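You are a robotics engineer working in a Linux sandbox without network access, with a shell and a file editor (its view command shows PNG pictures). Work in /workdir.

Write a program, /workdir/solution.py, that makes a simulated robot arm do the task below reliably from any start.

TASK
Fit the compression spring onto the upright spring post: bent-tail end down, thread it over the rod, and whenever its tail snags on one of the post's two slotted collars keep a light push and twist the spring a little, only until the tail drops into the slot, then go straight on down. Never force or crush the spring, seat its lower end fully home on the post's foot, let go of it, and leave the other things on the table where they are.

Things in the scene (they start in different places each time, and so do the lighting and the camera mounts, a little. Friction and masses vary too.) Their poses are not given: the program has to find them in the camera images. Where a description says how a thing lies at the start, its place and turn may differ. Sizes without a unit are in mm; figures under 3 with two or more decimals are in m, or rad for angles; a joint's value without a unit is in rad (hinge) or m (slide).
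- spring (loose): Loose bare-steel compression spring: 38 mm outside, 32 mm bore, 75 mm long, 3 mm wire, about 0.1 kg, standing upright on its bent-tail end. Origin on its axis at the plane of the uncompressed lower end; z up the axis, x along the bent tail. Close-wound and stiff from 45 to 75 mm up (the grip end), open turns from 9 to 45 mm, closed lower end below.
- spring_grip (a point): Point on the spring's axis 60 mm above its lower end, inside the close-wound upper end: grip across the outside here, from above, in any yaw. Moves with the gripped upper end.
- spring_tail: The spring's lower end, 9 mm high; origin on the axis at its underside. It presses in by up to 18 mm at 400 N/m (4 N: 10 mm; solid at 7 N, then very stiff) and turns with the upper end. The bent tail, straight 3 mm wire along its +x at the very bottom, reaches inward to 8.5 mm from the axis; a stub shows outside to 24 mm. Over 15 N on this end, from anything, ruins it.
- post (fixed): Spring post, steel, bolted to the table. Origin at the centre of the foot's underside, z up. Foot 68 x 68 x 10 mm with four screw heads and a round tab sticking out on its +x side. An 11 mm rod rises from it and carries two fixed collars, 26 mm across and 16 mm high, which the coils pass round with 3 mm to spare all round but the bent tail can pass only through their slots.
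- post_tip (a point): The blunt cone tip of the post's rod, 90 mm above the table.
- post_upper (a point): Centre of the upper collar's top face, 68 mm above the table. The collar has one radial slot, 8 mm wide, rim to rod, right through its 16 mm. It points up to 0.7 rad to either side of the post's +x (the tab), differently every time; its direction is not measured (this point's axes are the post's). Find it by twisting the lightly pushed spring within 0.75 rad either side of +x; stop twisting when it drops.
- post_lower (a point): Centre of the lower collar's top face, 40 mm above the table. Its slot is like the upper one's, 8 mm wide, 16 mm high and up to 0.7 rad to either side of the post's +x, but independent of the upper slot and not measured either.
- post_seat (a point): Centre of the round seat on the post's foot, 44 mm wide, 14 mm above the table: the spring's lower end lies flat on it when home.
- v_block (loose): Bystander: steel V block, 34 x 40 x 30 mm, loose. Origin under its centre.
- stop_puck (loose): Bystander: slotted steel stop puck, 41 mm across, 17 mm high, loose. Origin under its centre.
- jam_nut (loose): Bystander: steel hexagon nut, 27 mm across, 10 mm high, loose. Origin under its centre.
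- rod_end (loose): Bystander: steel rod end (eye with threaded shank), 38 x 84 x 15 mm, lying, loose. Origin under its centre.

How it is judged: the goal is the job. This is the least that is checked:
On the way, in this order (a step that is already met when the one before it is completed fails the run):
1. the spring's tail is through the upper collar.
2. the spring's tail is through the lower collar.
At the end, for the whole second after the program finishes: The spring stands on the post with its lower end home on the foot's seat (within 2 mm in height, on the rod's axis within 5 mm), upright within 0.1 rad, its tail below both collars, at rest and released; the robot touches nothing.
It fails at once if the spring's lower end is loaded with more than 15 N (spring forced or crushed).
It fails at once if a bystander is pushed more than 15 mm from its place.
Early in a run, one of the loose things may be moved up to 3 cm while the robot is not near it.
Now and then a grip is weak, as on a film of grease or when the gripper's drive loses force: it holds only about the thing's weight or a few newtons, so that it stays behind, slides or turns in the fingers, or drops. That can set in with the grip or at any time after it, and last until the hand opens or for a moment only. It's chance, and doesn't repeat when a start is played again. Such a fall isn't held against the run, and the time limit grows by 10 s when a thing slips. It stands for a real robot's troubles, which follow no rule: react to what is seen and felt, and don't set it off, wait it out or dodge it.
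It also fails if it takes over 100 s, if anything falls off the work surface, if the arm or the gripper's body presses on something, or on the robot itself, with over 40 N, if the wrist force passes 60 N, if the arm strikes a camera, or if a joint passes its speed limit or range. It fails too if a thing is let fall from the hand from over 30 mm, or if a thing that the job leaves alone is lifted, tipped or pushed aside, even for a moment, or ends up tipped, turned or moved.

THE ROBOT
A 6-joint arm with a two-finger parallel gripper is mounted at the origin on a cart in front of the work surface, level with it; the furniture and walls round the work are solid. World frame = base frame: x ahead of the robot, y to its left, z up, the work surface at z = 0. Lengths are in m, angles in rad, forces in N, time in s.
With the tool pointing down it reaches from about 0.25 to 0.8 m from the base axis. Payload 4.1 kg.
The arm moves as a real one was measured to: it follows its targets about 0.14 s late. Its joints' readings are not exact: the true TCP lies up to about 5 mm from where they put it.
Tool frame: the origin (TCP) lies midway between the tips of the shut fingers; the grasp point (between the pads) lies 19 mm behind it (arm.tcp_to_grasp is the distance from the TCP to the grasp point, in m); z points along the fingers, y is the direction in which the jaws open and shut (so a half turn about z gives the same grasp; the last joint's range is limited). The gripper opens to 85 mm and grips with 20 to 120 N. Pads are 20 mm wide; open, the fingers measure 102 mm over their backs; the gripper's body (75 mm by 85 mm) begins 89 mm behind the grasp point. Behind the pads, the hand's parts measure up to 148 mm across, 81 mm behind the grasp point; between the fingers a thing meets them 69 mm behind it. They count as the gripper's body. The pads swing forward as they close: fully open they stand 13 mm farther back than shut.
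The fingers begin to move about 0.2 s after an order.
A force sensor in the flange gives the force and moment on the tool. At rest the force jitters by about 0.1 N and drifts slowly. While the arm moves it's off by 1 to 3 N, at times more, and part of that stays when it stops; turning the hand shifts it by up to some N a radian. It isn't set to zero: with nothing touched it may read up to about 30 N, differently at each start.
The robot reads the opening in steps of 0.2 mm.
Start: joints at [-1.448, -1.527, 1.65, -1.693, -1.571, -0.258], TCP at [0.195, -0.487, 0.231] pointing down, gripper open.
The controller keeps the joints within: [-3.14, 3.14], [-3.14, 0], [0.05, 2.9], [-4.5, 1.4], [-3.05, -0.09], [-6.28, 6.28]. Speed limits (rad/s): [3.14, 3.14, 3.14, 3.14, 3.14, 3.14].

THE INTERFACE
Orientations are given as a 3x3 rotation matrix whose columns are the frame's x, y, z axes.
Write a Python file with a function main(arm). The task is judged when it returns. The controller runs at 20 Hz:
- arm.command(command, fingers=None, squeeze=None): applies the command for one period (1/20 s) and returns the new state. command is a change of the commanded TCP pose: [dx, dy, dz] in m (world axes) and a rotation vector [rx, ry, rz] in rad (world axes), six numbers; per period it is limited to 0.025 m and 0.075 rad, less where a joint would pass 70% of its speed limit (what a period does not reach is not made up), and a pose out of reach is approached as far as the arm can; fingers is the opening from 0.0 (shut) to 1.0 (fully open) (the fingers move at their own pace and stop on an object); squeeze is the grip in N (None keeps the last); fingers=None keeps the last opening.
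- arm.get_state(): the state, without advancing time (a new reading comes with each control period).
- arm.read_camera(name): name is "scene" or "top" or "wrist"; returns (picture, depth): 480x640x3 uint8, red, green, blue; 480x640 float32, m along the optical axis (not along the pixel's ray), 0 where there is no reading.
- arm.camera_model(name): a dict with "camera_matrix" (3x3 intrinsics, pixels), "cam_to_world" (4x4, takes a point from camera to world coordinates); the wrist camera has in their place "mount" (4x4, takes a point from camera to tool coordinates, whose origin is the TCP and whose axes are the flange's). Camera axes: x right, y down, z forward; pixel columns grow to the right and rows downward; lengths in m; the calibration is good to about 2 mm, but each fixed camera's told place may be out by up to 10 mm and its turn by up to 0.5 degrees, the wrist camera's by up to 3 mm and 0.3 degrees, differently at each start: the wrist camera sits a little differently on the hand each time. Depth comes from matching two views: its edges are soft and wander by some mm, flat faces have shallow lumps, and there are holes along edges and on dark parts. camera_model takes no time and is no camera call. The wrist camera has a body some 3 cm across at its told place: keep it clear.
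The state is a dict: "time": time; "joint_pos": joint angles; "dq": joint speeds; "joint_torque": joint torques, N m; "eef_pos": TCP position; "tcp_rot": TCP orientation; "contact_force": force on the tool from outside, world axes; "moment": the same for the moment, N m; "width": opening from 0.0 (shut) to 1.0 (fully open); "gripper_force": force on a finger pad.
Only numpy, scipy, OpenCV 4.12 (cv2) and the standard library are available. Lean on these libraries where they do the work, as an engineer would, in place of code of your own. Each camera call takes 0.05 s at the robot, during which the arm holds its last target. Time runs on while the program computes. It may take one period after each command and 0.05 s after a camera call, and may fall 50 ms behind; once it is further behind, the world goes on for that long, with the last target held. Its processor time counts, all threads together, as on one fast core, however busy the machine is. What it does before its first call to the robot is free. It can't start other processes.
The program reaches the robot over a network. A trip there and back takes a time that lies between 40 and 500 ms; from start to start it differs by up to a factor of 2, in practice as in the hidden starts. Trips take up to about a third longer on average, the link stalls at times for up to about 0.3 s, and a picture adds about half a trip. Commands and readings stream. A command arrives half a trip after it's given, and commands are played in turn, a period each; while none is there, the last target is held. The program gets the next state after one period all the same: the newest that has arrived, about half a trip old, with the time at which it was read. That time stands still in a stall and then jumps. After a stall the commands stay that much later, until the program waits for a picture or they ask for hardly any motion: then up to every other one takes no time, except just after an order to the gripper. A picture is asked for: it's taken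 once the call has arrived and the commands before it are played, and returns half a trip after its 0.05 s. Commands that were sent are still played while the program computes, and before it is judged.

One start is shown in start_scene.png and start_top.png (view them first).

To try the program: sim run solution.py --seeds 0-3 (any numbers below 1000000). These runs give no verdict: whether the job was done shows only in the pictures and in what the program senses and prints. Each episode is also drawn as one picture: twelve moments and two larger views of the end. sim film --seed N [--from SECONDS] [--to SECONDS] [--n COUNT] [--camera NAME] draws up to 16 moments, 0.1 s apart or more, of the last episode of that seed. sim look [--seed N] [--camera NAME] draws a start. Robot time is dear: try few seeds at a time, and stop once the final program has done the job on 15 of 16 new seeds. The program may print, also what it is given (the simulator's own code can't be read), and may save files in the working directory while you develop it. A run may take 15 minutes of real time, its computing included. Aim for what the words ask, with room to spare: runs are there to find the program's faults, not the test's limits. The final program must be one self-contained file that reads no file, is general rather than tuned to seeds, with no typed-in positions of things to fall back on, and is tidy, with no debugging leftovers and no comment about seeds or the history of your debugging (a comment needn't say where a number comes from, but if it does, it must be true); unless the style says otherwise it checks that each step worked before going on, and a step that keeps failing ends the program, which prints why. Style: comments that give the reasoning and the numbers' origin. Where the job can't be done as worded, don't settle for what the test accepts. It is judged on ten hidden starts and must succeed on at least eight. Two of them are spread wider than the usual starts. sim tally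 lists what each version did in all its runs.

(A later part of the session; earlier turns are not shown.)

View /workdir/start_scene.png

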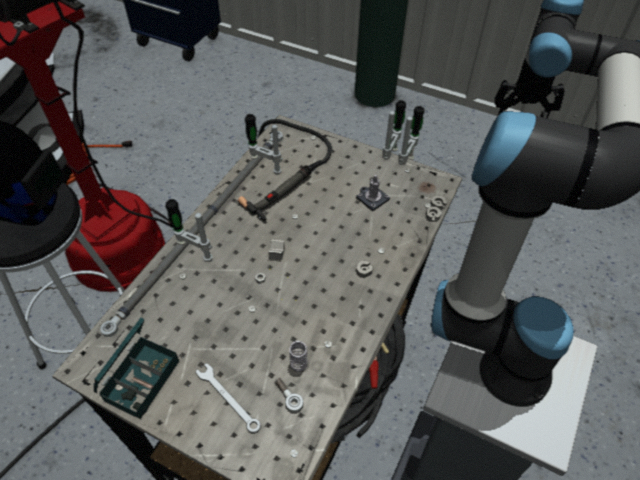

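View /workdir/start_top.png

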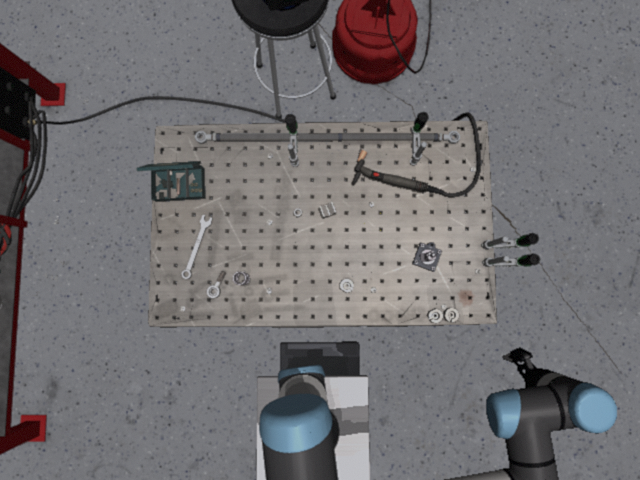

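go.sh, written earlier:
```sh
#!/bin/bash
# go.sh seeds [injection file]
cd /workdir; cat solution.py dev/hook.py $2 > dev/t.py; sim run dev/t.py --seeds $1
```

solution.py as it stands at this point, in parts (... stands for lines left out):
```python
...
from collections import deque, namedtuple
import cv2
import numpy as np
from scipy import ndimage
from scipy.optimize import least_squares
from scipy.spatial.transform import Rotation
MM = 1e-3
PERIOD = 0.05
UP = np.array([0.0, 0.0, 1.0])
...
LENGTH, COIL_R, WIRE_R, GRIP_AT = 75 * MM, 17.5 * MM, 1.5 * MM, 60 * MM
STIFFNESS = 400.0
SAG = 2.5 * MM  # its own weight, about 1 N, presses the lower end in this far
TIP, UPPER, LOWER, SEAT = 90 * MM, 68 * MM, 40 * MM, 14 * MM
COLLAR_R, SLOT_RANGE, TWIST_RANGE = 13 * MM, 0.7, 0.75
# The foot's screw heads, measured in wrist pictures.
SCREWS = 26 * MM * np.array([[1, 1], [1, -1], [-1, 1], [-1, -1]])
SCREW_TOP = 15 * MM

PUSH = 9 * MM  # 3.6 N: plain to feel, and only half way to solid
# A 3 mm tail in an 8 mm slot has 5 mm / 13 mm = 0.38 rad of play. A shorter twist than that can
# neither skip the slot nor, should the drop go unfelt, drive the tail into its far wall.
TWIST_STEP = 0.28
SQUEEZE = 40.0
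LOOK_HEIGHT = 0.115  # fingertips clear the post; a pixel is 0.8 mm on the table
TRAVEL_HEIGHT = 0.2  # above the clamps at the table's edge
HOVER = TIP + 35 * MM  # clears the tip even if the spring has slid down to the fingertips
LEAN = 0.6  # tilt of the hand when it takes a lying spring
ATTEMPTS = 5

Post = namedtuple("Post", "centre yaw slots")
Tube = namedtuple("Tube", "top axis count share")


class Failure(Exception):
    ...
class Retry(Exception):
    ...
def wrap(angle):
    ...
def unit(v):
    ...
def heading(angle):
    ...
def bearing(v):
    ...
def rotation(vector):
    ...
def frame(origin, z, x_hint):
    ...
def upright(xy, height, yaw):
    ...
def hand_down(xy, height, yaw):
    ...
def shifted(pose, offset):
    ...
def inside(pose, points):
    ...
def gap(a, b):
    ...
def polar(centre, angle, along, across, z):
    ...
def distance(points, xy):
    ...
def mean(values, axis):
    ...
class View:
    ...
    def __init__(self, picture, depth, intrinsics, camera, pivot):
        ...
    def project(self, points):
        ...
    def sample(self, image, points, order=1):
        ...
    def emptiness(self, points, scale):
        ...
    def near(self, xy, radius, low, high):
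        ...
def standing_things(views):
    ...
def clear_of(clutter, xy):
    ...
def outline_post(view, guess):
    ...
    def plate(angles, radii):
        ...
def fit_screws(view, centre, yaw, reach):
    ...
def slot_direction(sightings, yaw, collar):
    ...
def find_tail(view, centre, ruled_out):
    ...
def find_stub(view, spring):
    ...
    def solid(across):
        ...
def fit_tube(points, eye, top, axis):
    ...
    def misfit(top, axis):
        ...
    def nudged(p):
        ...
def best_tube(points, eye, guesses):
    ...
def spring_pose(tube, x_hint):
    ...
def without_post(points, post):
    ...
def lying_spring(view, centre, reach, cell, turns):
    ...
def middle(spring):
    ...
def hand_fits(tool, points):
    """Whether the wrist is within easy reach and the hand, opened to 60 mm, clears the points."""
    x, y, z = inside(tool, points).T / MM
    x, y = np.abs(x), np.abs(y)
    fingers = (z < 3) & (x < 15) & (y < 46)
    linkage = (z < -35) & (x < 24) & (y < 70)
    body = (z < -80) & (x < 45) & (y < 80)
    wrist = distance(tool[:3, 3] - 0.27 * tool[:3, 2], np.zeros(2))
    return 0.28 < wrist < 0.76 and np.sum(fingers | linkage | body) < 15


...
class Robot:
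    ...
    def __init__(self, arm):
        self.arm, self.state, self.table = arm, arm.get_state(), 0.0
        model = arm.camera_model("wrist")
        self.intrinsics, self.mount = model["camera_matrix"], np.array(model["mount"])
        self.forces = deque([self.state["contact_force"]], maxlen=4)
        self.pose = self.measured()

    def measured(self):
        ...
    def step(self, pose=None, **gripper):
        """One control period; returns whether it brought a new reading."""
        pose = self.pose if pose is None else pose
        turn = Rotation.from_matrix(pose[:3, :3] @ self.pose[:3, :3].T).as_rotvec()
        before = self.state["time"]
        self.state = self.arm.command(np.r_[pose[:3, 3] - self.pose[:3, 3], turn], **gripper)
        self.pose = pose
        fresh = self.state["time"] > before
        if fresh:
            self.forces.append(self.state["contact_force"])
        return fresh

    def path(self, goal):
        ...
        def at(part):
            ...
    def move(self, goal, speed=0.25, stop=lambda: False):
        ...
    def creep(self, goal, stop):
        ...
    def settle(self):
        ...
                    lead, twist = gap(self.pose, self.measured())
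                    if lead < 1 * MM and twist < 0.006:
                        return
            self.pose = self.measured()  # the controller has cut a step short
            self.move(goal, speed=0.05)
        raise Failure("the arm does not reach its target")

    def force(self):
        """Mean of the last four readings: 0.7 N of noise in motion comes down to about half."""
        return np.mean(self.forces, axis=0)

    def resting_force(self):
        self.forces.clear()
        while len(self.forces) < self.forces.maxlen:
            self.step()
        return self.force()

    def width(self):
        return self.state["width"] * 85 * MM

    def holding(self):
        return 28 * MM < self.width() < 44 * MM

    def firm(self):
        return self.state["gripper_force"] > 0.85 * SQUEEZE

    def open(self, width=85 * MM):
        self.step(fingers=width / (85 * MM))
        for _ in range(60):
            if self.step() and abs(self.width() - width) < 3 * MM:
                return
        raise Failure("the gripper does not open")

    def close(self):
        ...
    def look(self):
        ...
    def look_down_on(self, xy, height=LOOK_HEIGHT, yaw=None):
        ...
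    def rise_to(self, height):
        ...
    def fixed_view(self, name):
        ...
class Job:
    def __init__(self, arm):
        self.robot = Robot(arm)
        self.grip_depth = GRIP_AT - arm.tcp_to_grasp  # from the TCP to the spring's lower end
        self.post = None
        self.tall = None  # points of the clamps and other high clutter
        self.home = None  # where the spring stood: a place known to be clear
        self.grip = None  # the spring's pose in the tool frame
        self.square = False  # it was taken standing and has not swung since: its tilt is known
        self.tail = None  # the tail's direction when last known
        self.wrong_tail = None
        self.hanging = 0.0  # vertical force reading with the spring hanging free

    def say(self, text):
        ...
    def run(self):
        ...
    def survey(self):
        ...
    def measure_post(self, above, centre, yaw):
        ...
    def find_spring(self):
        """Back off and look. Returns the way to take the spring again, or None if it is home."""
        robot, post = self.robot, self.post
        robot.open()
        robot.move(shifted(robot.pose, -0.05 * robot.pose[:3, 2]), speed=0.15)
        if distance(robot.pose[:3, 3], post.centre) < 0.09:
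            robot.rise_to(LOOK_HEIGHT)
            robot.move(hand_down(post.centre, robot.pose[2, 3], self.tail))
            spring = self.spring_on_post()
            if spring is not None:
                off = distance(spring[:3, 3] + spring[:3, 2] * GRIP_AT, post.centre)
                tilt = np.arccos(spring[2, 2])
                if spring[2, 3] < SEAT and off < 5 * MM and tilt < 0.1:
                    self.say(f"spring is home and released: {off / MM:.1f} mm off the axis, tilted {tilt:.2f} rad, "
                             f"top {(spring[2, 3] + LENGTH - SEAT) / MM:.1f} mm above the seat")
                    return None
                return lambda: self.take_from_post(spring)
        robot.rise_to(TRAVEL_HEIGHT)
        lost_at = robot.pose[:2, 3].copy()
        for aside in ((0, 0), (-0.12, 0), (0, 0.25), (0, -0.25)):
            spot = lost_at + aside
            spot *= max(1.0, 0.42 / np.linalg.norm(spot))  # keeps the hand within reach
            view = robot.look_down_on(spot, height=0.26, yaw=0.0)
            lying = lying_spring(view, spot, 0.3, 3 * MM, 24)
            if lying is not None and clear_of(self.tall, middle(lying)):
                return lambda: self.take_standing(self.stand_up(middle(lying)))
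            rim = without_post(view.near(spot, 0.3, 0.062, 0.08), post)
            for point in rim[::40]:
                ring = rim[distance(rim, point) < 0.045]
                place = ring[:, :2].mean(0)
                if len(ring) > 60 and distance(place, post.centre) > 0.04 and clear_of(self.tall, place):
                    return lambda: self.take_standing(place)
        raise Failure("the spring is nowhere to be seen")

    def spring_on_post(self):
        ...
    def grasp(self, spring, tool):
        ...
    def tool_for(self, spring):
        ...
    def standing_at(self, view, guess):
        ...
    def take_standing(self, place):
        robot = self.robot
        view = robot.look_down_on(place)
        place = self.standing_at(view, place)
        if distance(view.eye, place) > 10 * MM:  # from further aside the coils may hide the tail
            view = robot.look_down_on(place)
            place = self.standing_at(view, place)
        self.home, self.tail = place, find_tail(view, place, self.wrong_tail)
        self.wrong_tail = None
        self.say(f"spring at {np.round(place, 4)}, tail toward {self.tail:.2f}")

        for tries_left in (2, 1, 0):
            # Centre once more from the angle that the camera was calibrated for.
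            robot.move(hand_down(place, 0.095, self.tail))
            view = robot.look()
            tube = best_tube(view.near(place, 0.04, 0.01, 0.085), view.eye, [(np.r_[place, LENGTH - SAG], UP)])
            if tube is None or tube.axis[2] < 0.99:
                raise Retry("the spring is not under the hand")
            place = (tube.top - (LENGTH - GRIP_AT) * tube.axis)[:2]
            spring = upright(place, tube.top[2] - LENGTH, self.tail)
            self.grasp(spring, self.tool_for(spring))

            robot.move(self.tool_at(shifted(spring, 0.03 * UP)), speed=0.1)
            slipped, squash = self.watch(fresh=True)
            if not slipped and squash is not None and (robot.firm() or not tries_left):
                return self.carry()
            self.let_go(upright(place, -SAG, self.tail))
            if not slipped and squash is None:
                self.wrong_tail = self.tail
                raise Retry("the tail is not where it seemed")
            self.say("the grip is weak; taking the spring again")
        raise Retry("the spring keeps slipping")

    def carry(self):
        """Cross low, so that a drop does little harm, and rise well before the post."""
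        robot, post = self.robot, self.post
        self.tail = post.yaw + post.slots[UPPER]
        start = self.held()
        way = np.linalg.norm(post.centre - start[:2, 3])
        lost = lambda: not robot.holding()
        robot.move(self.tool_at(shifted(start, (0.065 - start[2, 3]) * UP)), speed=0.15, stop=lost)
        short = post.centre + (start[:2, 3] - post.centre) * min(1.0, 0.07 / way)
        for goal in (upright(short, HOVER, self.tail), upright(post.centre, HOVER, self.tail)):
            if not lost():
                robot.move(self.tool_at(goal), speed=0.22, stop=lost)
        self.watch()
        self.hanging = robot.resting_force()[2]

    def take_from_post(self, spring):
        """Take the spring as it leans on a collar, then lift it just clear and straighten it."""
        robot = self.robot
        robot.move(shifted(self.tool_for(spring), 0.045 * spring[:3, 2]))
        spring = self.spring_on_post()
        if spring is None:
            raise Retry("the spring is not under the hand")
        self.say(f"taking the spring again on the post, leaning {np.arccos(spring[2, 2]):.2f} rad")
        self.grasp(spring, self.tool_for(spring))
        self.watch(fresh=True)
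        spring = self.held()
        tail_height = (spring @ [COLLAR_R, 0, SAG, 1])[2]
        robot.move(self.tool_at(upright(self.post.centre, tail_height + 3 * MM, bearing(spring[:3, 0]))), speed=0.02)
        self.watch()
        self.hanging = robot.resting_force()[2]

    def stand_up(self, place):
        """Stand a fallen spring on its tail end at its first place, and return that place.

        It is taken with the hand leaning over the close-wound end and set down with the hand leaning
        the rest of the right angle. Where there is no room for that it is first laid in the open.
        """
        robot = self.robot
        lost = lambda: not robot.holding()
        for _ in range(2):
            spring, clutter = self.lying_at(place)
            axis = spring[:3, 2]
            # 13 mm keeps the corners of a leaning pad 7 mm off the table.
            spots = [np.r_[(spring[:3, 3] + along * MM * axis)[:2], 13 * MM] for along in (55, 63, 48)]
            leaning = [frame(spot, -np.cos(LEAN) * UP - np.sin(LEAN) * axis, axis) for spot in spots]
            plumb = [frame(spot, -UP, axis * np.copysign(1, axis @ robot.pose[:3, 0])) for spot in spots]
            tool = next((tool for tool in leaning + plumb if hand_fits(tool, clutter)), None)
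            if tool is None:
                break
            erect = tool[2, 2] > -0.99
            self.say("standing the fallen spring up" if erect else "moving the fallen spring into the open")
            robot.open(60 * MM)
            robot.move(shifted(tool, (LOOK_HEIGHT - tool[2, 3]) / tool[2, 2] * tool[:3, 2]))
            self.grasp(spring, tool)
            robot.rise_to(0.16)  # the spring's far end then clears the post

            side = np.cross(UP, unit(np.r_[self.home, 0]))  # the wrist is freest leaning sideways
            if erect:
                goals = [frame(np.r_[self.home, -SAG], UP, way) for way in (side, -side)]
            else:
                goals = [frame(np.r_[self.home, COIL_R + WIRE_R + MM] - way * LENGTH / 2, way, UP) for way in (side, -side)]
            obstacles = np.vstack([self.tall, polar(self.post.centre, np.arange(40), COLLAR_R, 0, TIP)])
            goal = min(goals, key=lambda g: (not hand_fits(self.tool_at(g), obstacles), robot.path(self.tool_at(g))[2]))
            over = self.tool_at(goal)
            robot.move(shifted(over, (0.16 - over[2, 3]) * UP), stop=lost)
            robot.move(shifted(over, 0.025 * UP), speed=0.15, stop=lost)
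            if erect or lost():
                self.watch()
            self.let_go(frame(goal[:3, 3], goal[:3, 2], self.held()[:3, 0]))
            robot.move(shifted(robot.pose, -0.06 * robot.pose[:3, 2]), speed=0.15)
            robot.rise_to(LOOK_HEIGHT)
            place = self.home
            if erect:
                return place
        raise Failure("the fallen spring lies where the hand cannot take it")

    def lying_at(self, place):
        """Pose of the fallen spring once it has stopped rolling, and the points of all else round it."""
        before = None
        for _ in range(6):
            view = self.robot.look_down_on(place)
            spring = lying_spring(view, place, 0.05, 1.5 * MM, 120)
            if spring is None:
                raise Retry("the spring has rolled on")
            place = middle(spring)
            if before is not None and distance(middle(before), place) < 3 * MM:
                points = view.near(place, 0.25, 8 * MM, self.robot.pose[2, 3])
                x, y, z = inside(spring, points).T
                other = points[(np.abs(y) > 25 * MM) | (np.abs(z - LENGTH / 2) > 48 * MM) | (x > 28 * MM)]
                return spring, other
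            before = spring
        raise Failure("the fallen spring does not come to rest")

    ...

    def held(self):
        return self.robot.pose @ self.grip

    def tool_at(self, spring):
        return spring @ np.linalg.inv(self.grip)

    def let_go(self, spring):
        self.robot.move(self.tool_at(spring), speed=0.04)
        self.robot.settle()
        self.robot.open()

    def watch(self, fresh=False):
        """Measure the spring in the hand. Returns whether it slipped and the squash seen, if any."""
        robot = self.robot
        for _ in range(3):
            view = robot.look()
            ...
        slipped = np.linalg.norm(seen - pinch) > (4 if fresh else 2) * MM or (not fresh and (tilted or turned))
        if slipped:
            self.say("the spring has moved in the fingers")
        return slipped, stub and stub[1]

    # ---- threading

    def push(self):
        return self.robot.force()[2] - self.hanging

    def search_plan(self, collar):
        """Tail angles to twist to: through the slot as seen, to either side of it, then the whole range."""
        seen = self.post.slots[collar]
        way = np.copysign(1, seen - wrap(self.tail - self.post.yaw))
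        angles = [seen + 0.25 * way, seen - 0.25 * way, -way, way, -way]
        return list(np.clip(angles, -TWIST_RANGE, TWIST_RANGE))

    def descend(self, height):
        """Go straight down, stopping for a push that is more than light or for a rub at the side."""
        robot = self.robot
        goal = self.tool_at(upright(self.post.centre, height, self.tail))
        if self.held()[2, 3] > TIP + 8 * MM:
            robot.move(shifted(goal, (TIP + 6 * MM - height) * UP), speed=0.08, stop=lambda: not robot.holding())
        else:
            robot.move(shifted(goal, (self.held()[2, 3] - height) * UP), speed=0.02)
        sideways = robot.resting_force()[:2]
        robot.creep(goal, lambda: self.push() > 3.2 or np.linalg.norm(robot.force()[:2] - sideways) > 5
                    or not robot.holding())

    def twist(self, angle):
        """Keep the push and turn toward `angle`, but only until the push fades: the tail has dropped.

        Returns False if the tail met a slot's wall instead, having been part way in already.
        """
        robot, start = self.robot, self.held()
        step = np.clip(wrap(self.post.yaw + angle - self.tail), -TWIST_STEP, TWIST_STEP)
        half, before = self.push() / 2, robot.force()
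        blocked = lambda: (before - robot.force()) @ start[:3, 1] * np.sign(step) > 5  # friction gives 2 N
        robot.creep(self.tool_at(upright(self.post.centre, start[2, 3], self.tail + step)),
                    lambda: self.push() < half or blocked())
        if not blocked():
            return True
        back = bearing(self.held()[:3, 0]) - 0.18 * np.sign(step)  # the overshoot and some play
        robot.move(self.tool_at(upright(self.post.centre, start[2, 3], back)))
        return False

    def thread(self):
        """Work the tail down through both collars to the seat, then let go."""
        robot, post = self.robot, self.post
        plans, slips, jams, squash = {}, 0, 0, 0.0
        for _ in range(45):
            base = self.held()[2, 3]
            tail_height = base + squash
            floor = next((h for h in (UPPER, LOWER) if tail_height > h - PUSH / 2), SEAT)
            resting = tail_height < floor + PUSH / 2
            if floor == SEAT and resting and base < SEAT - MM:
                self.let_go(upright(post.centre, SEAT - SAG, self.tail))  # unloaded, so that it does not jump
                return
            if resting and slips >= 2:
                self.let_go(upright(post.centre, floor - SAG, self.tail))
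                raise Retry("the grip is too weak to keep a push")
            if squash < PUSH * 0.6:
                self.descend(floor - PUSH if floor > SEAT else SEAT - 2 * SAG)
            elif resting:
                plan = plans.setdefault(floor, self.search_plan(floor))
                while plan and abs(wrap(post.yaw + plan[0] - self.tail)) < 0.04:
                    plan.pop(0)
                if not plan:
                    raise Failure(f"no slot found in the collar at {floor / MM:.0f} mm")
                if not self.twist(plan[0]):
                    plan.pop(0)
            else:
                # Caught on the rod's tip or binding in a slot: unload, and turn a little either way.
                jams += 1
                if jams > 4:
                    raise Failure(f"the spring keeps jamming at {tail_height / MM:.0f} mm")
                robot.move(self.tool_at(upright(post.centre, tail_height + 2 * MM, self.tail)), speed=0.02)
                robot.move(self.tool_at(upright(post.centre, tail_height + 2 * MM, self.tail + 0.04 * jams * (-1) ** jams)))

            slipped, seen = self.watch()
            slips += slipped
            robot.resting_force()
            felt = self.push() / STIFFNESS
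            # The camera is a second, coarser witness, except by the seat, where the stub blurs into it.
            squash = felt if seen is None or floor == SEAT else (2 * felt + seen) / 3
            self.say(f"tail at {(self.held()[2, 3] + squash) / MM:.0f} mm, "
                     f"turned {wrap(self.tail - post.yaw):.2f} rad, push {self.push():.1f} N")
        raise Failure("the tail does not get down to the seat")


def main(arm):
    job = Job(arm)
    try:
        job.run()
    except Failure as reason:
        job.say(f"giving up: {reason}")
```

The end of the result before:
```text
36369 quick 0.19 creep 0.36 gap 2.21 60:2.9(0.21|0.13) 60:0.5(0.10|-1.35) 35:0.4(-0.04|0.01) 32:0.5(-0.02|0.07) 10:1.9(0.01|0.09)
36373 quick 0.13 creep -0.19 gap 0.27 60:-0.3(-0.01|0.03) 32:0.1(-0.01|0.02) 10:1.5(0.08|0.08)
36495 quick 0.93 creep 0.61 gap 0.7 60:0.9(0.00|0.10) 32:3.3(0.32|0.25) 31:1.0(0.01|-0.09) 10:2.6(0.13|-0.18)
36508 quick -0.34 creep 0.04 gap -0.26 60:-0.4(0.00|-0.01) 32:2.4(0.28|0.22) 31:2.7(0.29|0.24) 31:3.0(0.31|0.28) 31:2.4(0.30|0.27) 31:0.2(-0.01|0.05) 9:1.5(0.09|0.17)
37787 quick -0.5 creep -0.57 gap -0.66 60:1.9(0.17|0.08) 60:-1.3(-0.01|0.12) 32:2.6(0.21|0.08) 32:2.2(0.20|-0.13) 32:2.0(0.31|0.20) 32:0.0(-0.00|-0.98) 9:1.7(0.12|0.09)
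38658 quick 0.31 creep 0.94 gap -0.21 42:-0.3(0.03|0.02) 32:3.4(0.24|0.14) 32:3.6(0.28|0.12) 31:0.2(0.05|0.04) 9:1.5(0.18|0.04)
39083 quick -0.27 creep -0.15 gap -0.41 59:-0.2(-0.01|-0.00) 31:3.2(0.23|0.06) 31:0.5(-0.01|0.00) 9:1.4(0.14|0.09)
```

```bash
cd /workdir; python3 - <<'E'
s=open('solution.py').read()
def rep(a,b,n=1):
    global s
    assert s.count(a)==n,a
    s=s.replace(a,b)
def between(a,b,new):
    global s
    i=s.index(a);j=s.index(b,i);s=s[:i]+new+s[j:]
rep('PUSH = 9 * MM  # 3.6 N: plain to feel, and only half way to solid\n','''PUSH = 10 * MM  # 4 N: plain to feel, and 8 mm short of solid
RUB = 2.5  # a side load worth easing; the tail's friction on a collar was measured at about 1 N
LEVER = 0.24  # from the force sensor to the held spring's lower end, measured as moment over force
''')
rep('''        self.forces = deque([self.state["contact_force"]], maxlen=4)''','''        self.forces = deque([self.state["contact_force"][2]], maxlen=4)''')
rep('''self.forces.append(self.state["contact_force"])''','''self.forces.append(self.state["contact_force"][2])''')
between('    def force(self','    def width','''    def force(self):
        """Upward force, over the last four readings: that halves the 0.7 N of noise in motion."""
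        return np.mean(self.forces)

    def renew_force(self):
        self.forces.clear()
        while len(self.forces) < self.forces.maxlen:
            self.step()

    def moment(self):
        """In the tool's axes, in which the sensor's offset changes least."""
        return self.state["tcp_rot"].T @ self.state["moment"]

''')
rep('''        self.hanging = 0.0  # vertical force reading with the spring hanging free
''','''        self.free_forces, self.free_moment = [], None  # readings with the spring hanging free
''')
rep('''        self.watch()
        self.hanging = robot.resting_force()[2]

    def take_from''','''        self.watch()
        self.free_forces.clear()
        self.tare()

    def take_from''')
rep("        self.hanging = robot.resting_force()[2]\n","        self.tare()\n")
between("                points = view.near(place, 0.25","            before = spring",'''                # Depth pixels trail from the fingers' edges down to the table: leave those out.
                trails = cv2.dilate((view.height > 0.1).astype(np.uint8), np.ones((21, 21), np.uint8))
                points = view.grid[(view.height > 8 * MM) & (trails == 0)]
                x, y, z = inside(spring, points).T
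                others = points[(np.abs(y) > 25 * MM) | (np.abs(z - LENGTH / 2) > 48 * MM) | (x > 28 * MM)]
                return spring, np.vstack([others, self.fixtures()])
''')
rep('''            obstacles = np.vstack([self.tall, polar(self.post.centre, np.arange(40), COLLAR_R, 0, TIP)])
            goal = min(goals, key=lambda g: (not hand_fits(self.tool_at(g), obstacles), robot.path(self.tool_at(g))[2]))
''','''            goal = min(goals, key=lambda goal: (not hand_fits(self.tool_at(goal), self.fixtures()),
                                                robot.path(self.tool_at(goal))[2]))
''')
rep('''    def lying_at(''','''    def fixtures(self):
        """Points of the high clutter and of the post."""
        angles, heights = np.linspace(-np.pi, np.pi, 30)[:, None], np.linspace(SEAT, TIP, 10)
        return np.vstack([self.tall, polar(self.post.centre, angles, COLLAR_R, 0, heights).reshape(-1, 3)])

    def lying_at(''')
between('    def push(self','    def search_plan','''    def tare(self):
        self.robot.renew_force()
        self.free_forces.extend(self.robot.forces)
        self.free_moment = self.robot.moment()

    def push(self):
        return self.robot.force() - np.median(self.free_forces)

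    def side_load(self):
        """Force on the lower end, outward along the tail and across it. The moment shows it to 0.1 N."""
        about_x, about_y, _ = self.robot.moment() - self.free_moment
        return np.array([about_y, about_x]) / LEVER

''')
between('    def descend(self','def main','''    def descend(self, height):
        """Go straight down, stopping for a push that is more than light or for a rub at the side."""
        robot, start = self.robot, self.held()[2, 3]
        goal = self.tool_at(upright(self.post.centre, height, self.tail))
        if start > TIP + 8 * MM:
            robot.move(shifted(goal, (TIP + 6 * MM - height) * UP), speed=0.08, stop=lambda: not robot.holding())
        else:
            robot.move(shifted(goal, (start - height) * UP), speed=0.02)

        def stop():
            if self.held()[2, 3] > UPPER:  # one reading at rest can be 1 N out: tare all the way down
                self.free_forces.append(robot.forces[-1])
            return self.push() > 3.6 or np.linalg.norm(self.side_load()) > RUB or not robot.holding()

        robot.creep(goal, stop)

    def twist(self, angle):
        """Keep the push and turn toward `angle`, but only until the tail drops or meets a slot's wall."""
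        step = np.clip(wrap(self.post.yaw + angle - self.tail), -TWIST_STEP, TWIST_STEP)
        half = self.push() / 2
        self.robot.creep(self.tool_at(upright(self.post.centre, self.held()[2, 3], self.tail + step)),
                         lambda: self.push() < half or self.side_load()[1] * np.sign(step) < -RUB)

    def ease(self):
        """Give way to a side load: turn the tail off the slot's wall, or shift the coils off a collar."""
        outward, across = self.side_load()
        spring = self.held()
        if abs(across) > abs(outward):
            spring[:3, :3] = spring[:3, :3] @ rotation(np.copysign(0.12, across) * UP)  # a third of the play
        else:
            shift = np.copysign(MM, outward) * heading(self.tail)
            spring = shifted(spring, shift)
            self.post.centre[:] += shift[:2]
        self.robot.move(self.tool_at(spring), speed=0.02)

    def thread(self):
        """Work the tail down through both collars to the seat, then let go."""
        robot, post = self.robot, self.post
        plans, slips, rubs, jams, squash = {}, 0, 0, 0, 0.0
        for _ in range(40):
            base = self.held()[2, 3]
            tail_height = base + squash
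            floor = next((top for top in (UPPER, LOWER) if tail_height > top - PUSH / 2), SEAT)
            resting = tail_height < floor + PUSH / 2
            if np.linalg.norm(self.side_load()) > RUB:
                rubs += 1
                if rubs > 8:
                    raise Failure(f"the spring keeps rubbing at {tail_height / MM:.0f} mm")
                self.ease()
            elif floor == SEAT and resting and base < SEAT - MM:
                self.let_go(upright(post.centre, SEAT - SAG, self.tail))  # unloaded, so that it does not jump
                return
            elif resting and slips >= 2 and base < floor:
                self.let_go(upright(post.centre, floor - SAG, self.tail))
                raise Retry("the grip is too weak to keep a push")
            elif squash < 0.55 * PUSH:
                self.descend(floor - PUSH if floor > SEAT else SEAT - 2 * SAG)
            elif resting:
                plan = plans.setdefault(floor, self.search_plan(floor))
                while plan and abs(wrap(post.yaw + plan[0] - self.tail)) < 0.04:
                    plan.pop(0)
                if not plan:
                    raise Failure(f"no slot found in the collar at {floor / MM:.0f} mm")
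                self.twist(plan[0])
            else:
                # Caught where there is no collar, as on the rod's tip: unload it and come again.
                jams += 1
                if jams > 3:
                    raise Failure(f"the spring keeps catching at {tail_height / MM:.0f} mm")
                robot.move(shifted(robot.pose, (squash + MM) * UP), speed=0.02)

            slipped, seen = self.watch()
            slips += slipped
            robot.renew_force()
            felt = self.push() / STIFFNESS
            # The camera is a second, coarser witness, except by the seat, where the stub blurs into it.
            squash = felt if seen is None or floor == SEAT else (2 * felt + seen) / 3
            self.say(f"tail at {(self.held()[2, 3] + squash) / MM:.0f} mm, turned {wrap(self.tail - post.yaw):.2f} rad, "
                     f"push {self.push():.1f} N, side load {np.linalg.norm(self.side_load()):.1f} N")
        raise Failure("the tail does not get down to the seat")


''')
open('solution.py','w').write(s)
E
sed -i 's/j.hanging/j.free_forces/' dev/i_hover.py
dev/go.sh 11,12 dev/i_slots.py;  dev/go.sh 6 dev/i_carry.py
```

```text
seed 11: ran (53.92 s, 0.34 s of it while the program computed)
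  peaks (forces smoothed over 0.04 s; joint_speed as a share of its limit): {'wrist_N': 3.3, 'joint_speed': 0.5}
  printed:
      7.2 s  post at [ 0.3747 -0.2736], yaw -0.38; slots seem to be at -0.54 and -0.04
      7.2 s  INJECT wrong slots {0.068: -0.03999999999999937, 0.04: 0.039999999999998925}
     11.0 s  spring at [0.4466 0.2059], tail toward -1.02
     23.5 s  tail at 66 mm, turned -0.04 rad, push 2.2 N, side load 0.6 N | tilt [-0.007 -0.009] n 0.88 0.90 stub [0.06 5.  ] grip [-0.5  0.2 39.9] gf 13.29
     24.3 s  the spring has moved in the fingers | tilt [-0.011 -0.011] n 0.87 0.90 stub [0.06 6.5 ] grip [-1.4  0.3 37.6] gf 12.49
     24.5 s  tail at 66 mm, turned -0.04 rad, push 2.0 N, side load 0.6 N | tilt [-0.011 -0.011] n 0.87 0.90 stub [0.06 6.5 ] grip [-1.4  0.3 37.6] gf 12.49
     25.5 s  tail at 65 mm, turned -0.04 rad, push 2.0 N, side load 0.7 N | tilt [-0.01  -0.005] n 0.89 0.91 stub [0.06 8.5 ] grip [-1.8  0.4 36.8] gf 48.34
     27.4 s  tail at 65 mm, turned -0.29 rad, push 2.4 N, side load 0.9 N | tilt [-0.009  0.001] n 0.89 0.91 stub [0.06 6.  ] grip [-1.8  0.4 36.5] gf 48.44
     29.5 s  tail at 67 mm, turned -0.01 rad, push 3.2 N, side load 0.9 N | tilt [-0.013 -0.013] n 0.90 0.92 stub [0.06 8.  ] grip [-1.8  0.4 36.3] gf 48.47
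     31.2 s  tail at 67 mm, turned 0.21 rad, push 2.8 N, side load 0.9 N | tilt [-0.01  -0.011] n 0.88 0.91 stub [0.08 8.  ] grip [-1.8  0.4 36.3] gf 48.47
     33.2 s  tail at 67 mm, turned 0.49 rad, push 3.0 N, side load 0.8 N | tilt [-0.007 -0.014] n 0.88 0.91 stub [0.06 7.5 ] grip [-1.9  0.4 36.6] gf 48.47
     35.2 s  tail at 65 mm, turned 0.75 rad, push 2.1 N, side load 0.9 N | tilt [-0.007 -0.012] n 0.87 0.90 stub [0.06 6.  ] grip [-2.   0.4 36.3] gf 48.46
     36.0 s  tail at 66 mm, turned 0.75 rad, push 2.8 N, side load 0.7 N | tilt [-0.009 -0.016] n 0.89 0.91 stub [0.06 9.5 ] grip [-2.   0.6 36.4] gf 48.49
     38.1 s  tail at 66 mm, turned 0.47 rad, push 3.2 N, side load 1.0 N | tilt [-0.006 -0.01 ] n 0.90 0.93 stub [0.08 8.  ] grip [-1.9  0.3 36.7] gf 48.52
     40.2 s  tail at 66 mm, turned 0.19 rad, push 3.2 N, side load 1.0 N | tilt [-0.01  -0.008] n 0.89 0.90 stub [0.08 9.  ] grip [-1.8  0.3 36.6] gf 48.52
     42.2 s  tail at 67 mm, turned -0.09 rad, push 3.4 N, side load 1.0 N | tilt [-0.012 -0.008] n 0.89 0.91 stub [ 0.08 10.5 ] grip [-1.7  0.2 36.4] gf 48.52
     44.3 s  tail at 58 mm, turned -0.37 rad, push -0.4 N, side load 1.3 N | tilt [-0.003 -0.013] n 0.90 0.92 stub [0.04 2.  ] grip [-1.9  0.4 36.5] gf 48.19
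     46.6 s  tail at 32 mm, turned -0.37 rad, push 0.3 N, side load 3.7 N | tilt [-0.007 -0.002] n 0.91 0.93 stub [0.08 2.  ] grip [-2.   0.1 36.4] gf 48.24
     47.8 s  tail at 31 mm, turned -0.25 rad, push 0.2 N, side load 0.1 N | tilt [-0.006 -0.006] n 0.89 0.91 stub [0.06 2.  ] grip [-2.   0.3 36.7] gf 48.18
     49.8 s  tail at 12 mm, turned -0.25 rad, push 1.0 N, side load 0.3 N | tilt [-0.007 -0.001] n 0.93 0.95 stub None grip [-1.8  0.2 36.5] gf 48.30
     52.5 s  spring is home and released: 0.5 mm off the axis, tilted 0.01 rad, top 71.1 mm above the seat
    log 36369 mount corr [ 1.8 -1.1]
seed 12: ran (36.55 s)
  peaks (forces smoothed over 0.04 s; joint_speed as a share of its limit): {'wrist_N': 3.58, 'joint_speed': 0.44}
  printed:
      7.9 s  post at [ 0.6001 -0.0913], yaw -0.27; slots seem to be at -0.56 and 0.08
      7.9 s  INJECT wrong slots {0.068: -0.05999999999999939, 0.04: -0.08000000000000118}
     10.8 s  spring at [0.4119 0.0072], tail toward 1.52
     22.1 s  tail at 68 mm, turned -0.06 rad, push 3.7 N, side load 0.7 N | tilt [0.006 0.007] n 0.88 0.90 stub [-0.03 11.5 ] grip [ 0.3  0.1 40.9] gf 43.21
     23.9 s  tail at 68 mm, turned 0.19 rad, push 3.5 N, side load 0.8 N | tilt [0.004 0.011] n 0.88 0.90 stub [-0.02 11.  ] grip [ 0.5  0.2 40.6] gf 43.30
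     25.8 s  tail at 67 mm, turned -0.09 rad, push 2.7 N, side load 0.4 N | tilt [ 0.005 -0.001] n 0.89 0.92 stub [-0.02 12.5 ] grip [ 0.4  0.1 40.6] gf 43.20
     27.3 s  tail at 60 mm, turned -0.26 rad, push -0.2 N, side load 0.6 N | tilt [ 0.014 -0.007] n 0.88 0.91 stub [0. 5.] grip [ 0.1  0.1 40.8] gf 42.92
     29.4 s  tail at 41 mm, turned -0.26 rad, push 3.9 N, side load 0.4 N | tilt [0.004 0.002] n 0.91 0.93 stub [-0.04 12.  ] grip [ 0.4 -0.  40.4] gf 43.28
     30.8 s  tail at 30 mm, turned -0.11 rad, push -0.5 N, side load 1.1 N | tilt [ 0.009 -0.004] n 0.90 0.94 stub [0. 2.] grip [ 0.1 -0.  40.8] gf 42.88
     32.7 s  tail at 13 mm, turned -0.11 rad, push 1.5 N, side load 1.0 N | tilt [0.004 0.011] n 0.93 0.95 stub None grip [ 0.3  0.1 40.6] gf 43.03
     35.2 s  spring is home and released: 0.9 mm off the axis, tilted 0.02 rad, top 71.5 mm above the seat
    log 36743 mount corr [-0.8  0.5]
seed 11 drawn, picture: /workdir/pics/film_21_11.png
seed 12 drawn, picture: /workdir/pics/film_21_12.png
2 run
seed 6: ran (59.83 s, 0.59 s of it while the program computed)
  peaks (forces smoothed over 0.04 s; joint_speed as a share of its limit): {'wrist_N': 5.85, 'joint_speed': 0.48}
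  printed:
      7.7 s  post at [ 0.6109 -0.124 ], yaw -0.11; slots seem to be at -0.22 and 0.44
     10.2 s  spring at [0.5733 0.133 ], tail toward -0.80
     16.1 s  INJECT drop in carry
     17.3 s  the spring fell from the hand
     22.5 s  standing the fallen spring up
     36.4 s  spring at [0.5727 0.1334], tail toward -1.36
     48.7 s  tail at 60 mm, turned -0.22 rad, push 0.6 N, side load 0.2 N | tilt [ 0.004 -0.025] n 0.89 0.91 stub [0.02 1.  ] grip [-0.4  0.1 41.3] gf 42.74
     50.8 s  tail at 40 mm, turned -0.22 rad, push 3.5 N, side load 1.0 N | tilt [-0.004 -0.014] n 0.91 0.93 stub [ 0.02 11.  ] grip [-0.1  0.2 40.9] gf 43.04
     52.8 s  tail at 38 mm, turned 0.06 rad, push 3.3 N, side load 0.6 N | tilt [-0.002 -0.021] n 0.92 0.94 stub [0.04 7.  ] grip [-0.1  0.1 40.8] gf 43.08
     54.1 s  tail at 33 mm, turned 0.20 rad, push 1.3 N, side load 0.3 N | tilt [ 0.01  -0.022] n 0.90 0.92 stub [0.04 2.  ] grip [-0.3  0.1 41. ] gf 42.77
     55.9 s  tail at 13 mm, turned 0.20 rad, push 1.8 N, side load 1.0 N | tilt [ 0.    -0.028] n 0.95 0.97 stub None grip [-0.2  0.1 41.1] gf 42.94
     58.4 s  spring is home and released: 0.8 mm off the axis, tilted 0.02 rad, top 71.7 mm above the seat
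    log 37096 mount corr [ 0.  -0.8]
seed 6 drawn, picture: /workdir/pics/film_22_6.png
1 run
```

```bash
cd /workdir; python3 - <<'E'
s=open('solution.py').read()
def rep(a,b,n=1):
    global s
    assert s.count(a)==n,a
    s=s.replace(a,b)
rep("            return self.push() > 3.6 or","            # With the lag of filter and arm, stopping at 2.4 N ends at 14 mm of squash at most.\n            return self.push() > 2.4 or")
rep("LEAN = 0.6 ","WIDE, NARROW = 85 * MM, 58 * MM  # openings: full, and 10 mm clear of the spring for tight places\nLEAN = 0.6 ")
rep('self.state["width"] * 85 * MM','self.state["width"] * WIDE')
rep('''    def open(self, width=85 * MM):
        self.step(fingers=width / (85 * MM))''','''    def open(self, width):
        self.step(fingers=width / WIDE)''')
rep("robot.open(60 * MM)","robot.open(NARROW)")
rep("opened to 60 mm, clears","opened narrowly, clears")
rep('''    x, y, z = inside(tool, points).T / MM
    x, y = np.abs(x), np.abs(y)
''','''    x, y, z = inside(tool, points).T / MM
    camera = (z < -160) & (np.hypot(x - 78, y) < 35)
    x, y = np.abs(x), np.abs(y)
''')
rep("np.sum(fingers | linkage | body)","np.sum(fingers | linkage | body | camera)")
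rep('''        robot.open()
        robot.move(shifted(robot.pose, -0.05 * robot.pose[:3, 2]), speed=0.15)
        if distance(robot.pose[:3, 3], post.centre) < 0.09:
            robot.rise_to(LOOK_HEIGHT)
''','''        robot.open(self.opening())
        self.back_off()
        if distance(robot.pose[:3, 3], post.centre) < 0.09:
''')
rep('''            robot.move(shifted(robot.pose, -0.06 * robot.pose[:3, 2]), speed=0.15)
            robot.rise_to(LOOK_HEIGHT)
''','''            self.back_off()
''')
rep('''    def let_go(self, spring):
        self.robot.move(self.tool_at(spring), speed=0.04)
        self.robot.settle()
        self.robot.open()
''','''    def opening(self):
        """Narrow where a fully opened finger could strike the post or things on the table."""
        tcp = self.robot.pose[:3, 3]
        return NARROW if 0.03 < distance(tcp, self.post.centre) < 0.09 or tcp[2] < 0.03 else WIDE

    def let_go(self, spring):
        self.robot.move(self.tool_at(spring), speed=0.04)
        self.robot.settle()
        self.robot.open(self.opening())

    def back_off(self):
        """Draw the open fingers off the spring along their length, then rise clear."""
        robot = self.robot
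        robot.move(shifted(robot.pose, -0.055 * robot.pose[:3, 2]), speed=0.15)
        robot.rise_to(LOOK_HEIGHT)
        robot.open(WIDE)
''')
rep('''            self.grasp(spring, self.tool_for(spring))

            robot.move(self.tool_at(shifted(spring, 0.03''','''            robot.open(self.opening())
            self.grasp(spring, self.tool_for(spring))

            robot.move(self.tool_at(shifted(spring, 0.03''')
rep('''        self.home, self.tail = place, find_tail(view, place, self.wrong_tail)
        self.wrong_tail = None
''','''        if self.grip is None:
            self.home = place
        self.tail, self.wrong_tail = find_tail(view, place, self.wrong_tail), None
''')
open('solution.py','w').write(s)
E
cat dev/i_slots.py dev/i_hover.py > dev/i_upper.py
cat > dev/i_slide.py <<'E'
def inject(p):
    j=p.job;r=j.robot
    if j.grip is None: return
    if not LOG.get('a') and r.holding() and r.state['gripper_force']>30 and r.pose[2,3]>j.grip_depth-0.001:
        LOG['a']=1;p.force_fingers=[.47]*9+[None];j.say('INJECT loose on lifting')
    if not LOG.get('b') and r.holding() and distance(r.pose[:3,3],j.post.centre)<0.06:
        LOG['b']=1;p.force_fingers=[.455]*1+[None];j.say('INJECT brief loosening')
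E
dev/go.sh 13,14 dev/i_upper.py;  dev/go.sh 15,16 dev/i_slide.py
```

```text
seed 13: ran (51.31 s, 0.22 s of it while the program computed)
  peaks (forces smoothed over 0.04 s; joint_speed as a share of its limit): {'wrist_N': 2.93, 'joint_speed': 0.45}
  printed:
      7.5 s  post at [ 0.5628 -0.2481], yaw -0.20; slots seem to be at -0.70 and 0.42
      7.5 s  INJECT wrong slots {0.068: -0.19999999999999996, 0.04: -0.4200000000000015}
     10.7 s  spring at [0.4961 0.0619], tail toward 1.24
     18.9 s  INJECT drop over post
     19.9 s  the spring fell from the hand
     23.9 s  taking the spring again on the post, leaning 0.23 rad
     29.0 s  tail at 39 mm, turned -0.68 rad, push 4.0 N, side load 0.8 N | tilt [-0.007  0.001] n 0.90 0.92 stub [0. 5.] grip [-0.   0.2 40.8] gf 42.99
     31.1 s  tail at 38 mm, turned -0.40 rad, push 3.3 N, side load 0.9 N | tilt [-0.009 -0.002] n 0.91 0.92 stub [0.  6.5] grip [ 0.5  0.4 41.1] gf 43.06
     32.8 s  tail at 39 mm, turned -0.17 rad, push 3.8 N, side load 1.0 N | tilt [-0.007 -0.015] n 0.90 0.92 stub [0. 7.] grip [ 0.4  0.3 41.4] gf 43.08
     34.9 s  tail at 39 mm, turned -0.45 rad, push 3.4 N, side load 0.9 N | tilt [-0.008 -0.001] n 0.91 0.92 stub [-0.01  8.  ] grip [ 0.9  0.2 41.1] gf 43.04
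     36.6 s  tail at 38 mm, turned -0.67 rad, push 3.0 N, side load 1.1 N | tilt [-0.004 -0.012] n 0.91 0.93 stub [0. 6.] grip [ 0.5  0.1 41.1] gf 43.02
     37.9 s  tail at 39 mm, turned -0.75 rad, push 3.4 N, side load 0.9 N | tilt [ 0.    -0.003] n 0.90 0.92 stub [-0.02  7.  ] grip [ 0.2  0.1 41.3] gf 43.09
     40.0 s  tail at 38 mm, turned -0.47 rad, push 3.4 N, side load 0.9 N | tilt [-0.009 -0.004] n 0.90 0.91 stub [0.02 6.5 ] grip [ 0.7  0.3 41.2] gf 43.13
     42.0 s  tail at 38 mm, turned -0.19 rad, push 3.5 N, side load 1.0 N | tilt [-0.004 -0.016] n 0.90 0.93 stub [0. 5.] grip [ 0.6  0.4 41.1] gf 43.08
     44.0 s  tail at 30 mm, turned 0.09 rad, push -0.3 N, side load 2.8 N | tilt [ 0.002 -0.015] n 0.89 0.91 stub [0.02 2.  ] grip [ 0.  -0.1 41.5] gf 42.79
     45.2 s  tail at 30 mm, turned 0.21 rad, push -0.3 N, side load 0.2 N | tilt [ 0.008 -0.012] n 0.90 0.92 stub [0.02 1.  ] grip [-0.2  0.2 41.4] gf 42.78
     47.1 s  tail at 15 mm, turned 0.21 rad, push 2.4 N, side load 0.7 N | tilt [-0.011 -0.01 ] n 0.95 0.97 stub None grip [ 0.6  0.2 41. ] gf 42.91
     49.9 s  spring is home and released: 0.5 mm off the axis, tilted 0.03 rad, top 70.7 mm above the seat
    log 38865 mount corr [-0.6 -1.5]
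seed 14: ran (48.18 s, 0.35 s of it while the program computed)
  peaks (forces smoothed over 0.04 s; joint_speed as a share of its limit): {'wrist_N': 3.41, 'joint_speed': 0.44}
  printed:
      6.6 s  post at [ 0.4903 -0.2937], yaw 0.28; slots seem to be at 0.32 and -0.62
      6.6 s  INJECT wrong slots {0.068: -0.1799999999999986, 0.04: 0.6199999999999994}
     10.1 s  spring at [0.4679 0.2086], tail toward 1.70
     18.5 s  INJECT drop over post
     19.7 s  the spring fell from the hand
     23.2 s  taking the spring again on the post, leaning 0.24 rad
     28.2 s  tail at 40 mm, turned -0.06 rad, push 4.0 N, side load 1.1 N | tilt [-0.014 -0.011] n 0.91 0.93 stub [0.04 9.  ] grip [ 1.8  0.6 41. ] gf 43.38
     30.1 s  tail at 40 mm, turned 0.22 rad, push 4.4 N, side load 1.1 N | tilt [ 0.001 -0.001] n 0.89 0.91 stub [0.03 7.  ] grip [ 1.9  0.8 41. ] gf 43.34
     32.0 s  tail at 40 mm, turned 0.50 rad, push 4.1 N, side load 0.9 N | tilt [ 0.003 -0.004] n 0.90 0.92 stub [0.04 9.5 ] grip [ 1.7  0.9 41.2] gf 43.35
     33.8 s  tail at 38 mm, turned 0.75 rad, push 3.1 N, side load 1.0 N | tilt [ 0.005 -0.007] n 0.91 0.93 stub [0.02 8.  ] grip [ 1.9  0.7 41.2] gf 43.35
     35.7 s  tail at 40 mm, turned 0.47 rad, push 4.0 N, side load 1.3 N | tilt [ 0.006 -0.   ] n 0.92 0.93 stub [0.04 9.  ] grip [ 1.8  0.6 41.1] gf 43.36
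     36.9 s  tail at 38 mm, turned 0.37 rad, push 3.2 N, side load 1.1 N | tilt [ 0.006 -0.006] n 0.91 0.94 stub [0.02 9.  ] grip [ 1.8  0.5 41.1] gf 43.41
     38.8 s  tail at 40 mm, turned 0.09 rad, push 4.2 N, side load 1.2 N | tilt [ 0.006 -0.008] n 0.90 0.92 stub [0.04 9.  ] grip [ 1.6  0.6 41. ] gf 43.38
     40.7 s  tail at 41 mm, turned -0.19 rad, push 4.2 N, side load 1.0 N | tilt [-0.    -0.005] n 0.90 0.92 stub [ 0.02 12.  ] grip [ 1.7  0.5 41.5] gf 43.38
     42.4 s  tail at 31 mm, turned -0.43 rad, push 0.0 N, side load 0.9 N | tilt [ 0.004 -0.01 ] n 0.91 0.93 stub [0.02 2.  ] grip [ 1.2  0.4 41.3] gf 43.02
     44.2 s  tail at 13 mm, turned -0.43 rad, push 1.7 N, side load 0.7 N | tilt [-0.005 -0.002] n 0.93 0.95 stub None grip [ 1.6  0.4 41.4] gf 43.19
     46.8 s  spring is home and released: 0.7 mm off the axis, tilted 0.01 rad, top 71.4 mm above the seat
    log 36411 mount corr [ 1.2 -0.5]
seed 13 drawn, picture: /workdir/pics/film_24_13.png
seed 14 drawn, picture: /workdir/pics/film_24_14.png
2 run
seed 15: ran (37.83 s, 0.11 s of it while the program computed)
  peaks (forces smoothed over 0.04 s; joint_speed as a share of its limit): {'wrist_N': 3.27, 'joint_speed': 0.47}
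  printed:
      7.6 s  post at [ 0.5416 -0.1824], yaw -0.37; slots seem to be at -0.24 and 0.50
     10.5 s  spring at [0.4621 0.0674], tail toward -0.46
     14.2 s  INJECT loose on lifting
     15.1 s  the spring has moved in the fingers | tilt [-0.003  0.002] n 0.88 0.90 stub None grip [-0.2  0.1 72. ] gf 42.51
     16.1 s  the grip is weak; taking the spring again
     22.0 s  INJECT brief loosening
     23.0 s  the spring has moved in the fingers | tilt [ 0.009 -0.003] n 0.86 0.88 stub [0.04 1.  ] grip [ 0.1  0.3 46.1] gf 42.97
     26.3 s  tail at 58 mm, turned -0.24 rad, push 0.0 N, side load 0.1 N | tilt [0.004 0.002] n 0.88 0.90 stub [ 0. -1.] grip [ 0.2  0.2 46.4] gf 42.98
     28.5 s  tail at 40 mm, turned -0.24 rad, push 3.9 N, side load 0.7 N | tilt [-0.003  0.007] n 0.91 0.93 stub [-0.02  9.  ] grip [ 0.4  0.2 45.8] gf 43.29
     30.4 s  tail at 40 mm, turned 0.04 rad, push 4.2 N, side load 0.5 N | tilt [-0.005  0.006] n 0.90 0.92 stub [0. 8.] grip [ 0.4  0.4 46.1] gf 43.48
     31.9 s  tail at 31 mm, turned 0.22 rad, push 0.6 N, side load 0.2 N | tilt [-0.002 -0.006] n 0.91 0.93 stub [0.02 0.5 ] grip [ 0.1  0.2 46.2] gf 43.05
     33.7 s  tail at 15 mm, turned 0.22 rad, push 2.5 N, side load 0.4 N | tilt [-0.009  0.01 ] n 0.94 0.96 stub None grip [ 0.3  0.3 46. ] gf 43.20
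     36.4 s  spring is home and released: 0.2 mm off the axis, tilted 0.02 rad, top 72.0 mm above the seat
    log 37065 mount corr [-0.2  2.9]
seed 16: ran (43.01 s)
  peaks (forces smoothed over 0.04 s; joint_speed as a share of its limit): {'wrist_N': 1.78, 'joint_speed': 0.46}
  printed:
      7.2 s  post at [ 0.5044 -0.3154], yaw -0.13; slots seem to be at 0.46 and 0.28
     11.2 s  spring at [0.5596 0.2266], tail toward 1.74
     15.1 s  INJECT loose on lifting
     16.0 s  the spring has moved in the fingers | tilt [ 0.008 -0.006] n 0.88 0.90 stub None grip [ 0.1 -0.1 71.7] gf 42.26
     17.1 s  the grip is weak; taking the spring again
     23.0 s  the grip is weak; taking the spring again
     30.4 s  INJECT brief loosening
     31.4 s  the spring has moved in the fingers | tilt [ 0.017 -0.008] n 0.89 0.91 stub [ 0.04 -3.5 ] grip [-0.   0.2 45.6] gf 43.01
     34.7 s  tail at 58 mm, turned 0.46 rad, push 0.2 N, side load 0.1 N | tilt [ 0.014 -0.008] n 0.90 0.92 stub [ 0.  -1.5] grip [-0.   0.2 45.5] gf 43.01
     37.0 s  tail at 31 mm, turned 0.46 rad, push 0.0 N, side load 1.3 N | tilt [ 0.008 -0.01 ] n 0.90 0.92 stub [0.02 1.5 ] grip [ 0.   0.4 45.5] gf 43.12
     38.9 s  tail at 13 mm, turned 0.46 rad, push 1.5 N, side load 0.8 N | tilt [ 0.005 -0.015] n 0.94 0.96 stub None grip [ 0.1  0.4 45.2] gf 43.25
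     41.6 s  spring is home and released: 0.8 mm off the axis, tilted 0.01 rad, top 71.1 mm above the seat
    log 35947 mount corr [1.1 0.4]
seed 15 drawn, picture: /workdir/pics/film_26_15.png
seed 16 drawn, picture: /workdir/pics/film_26_16.png
2 run
```

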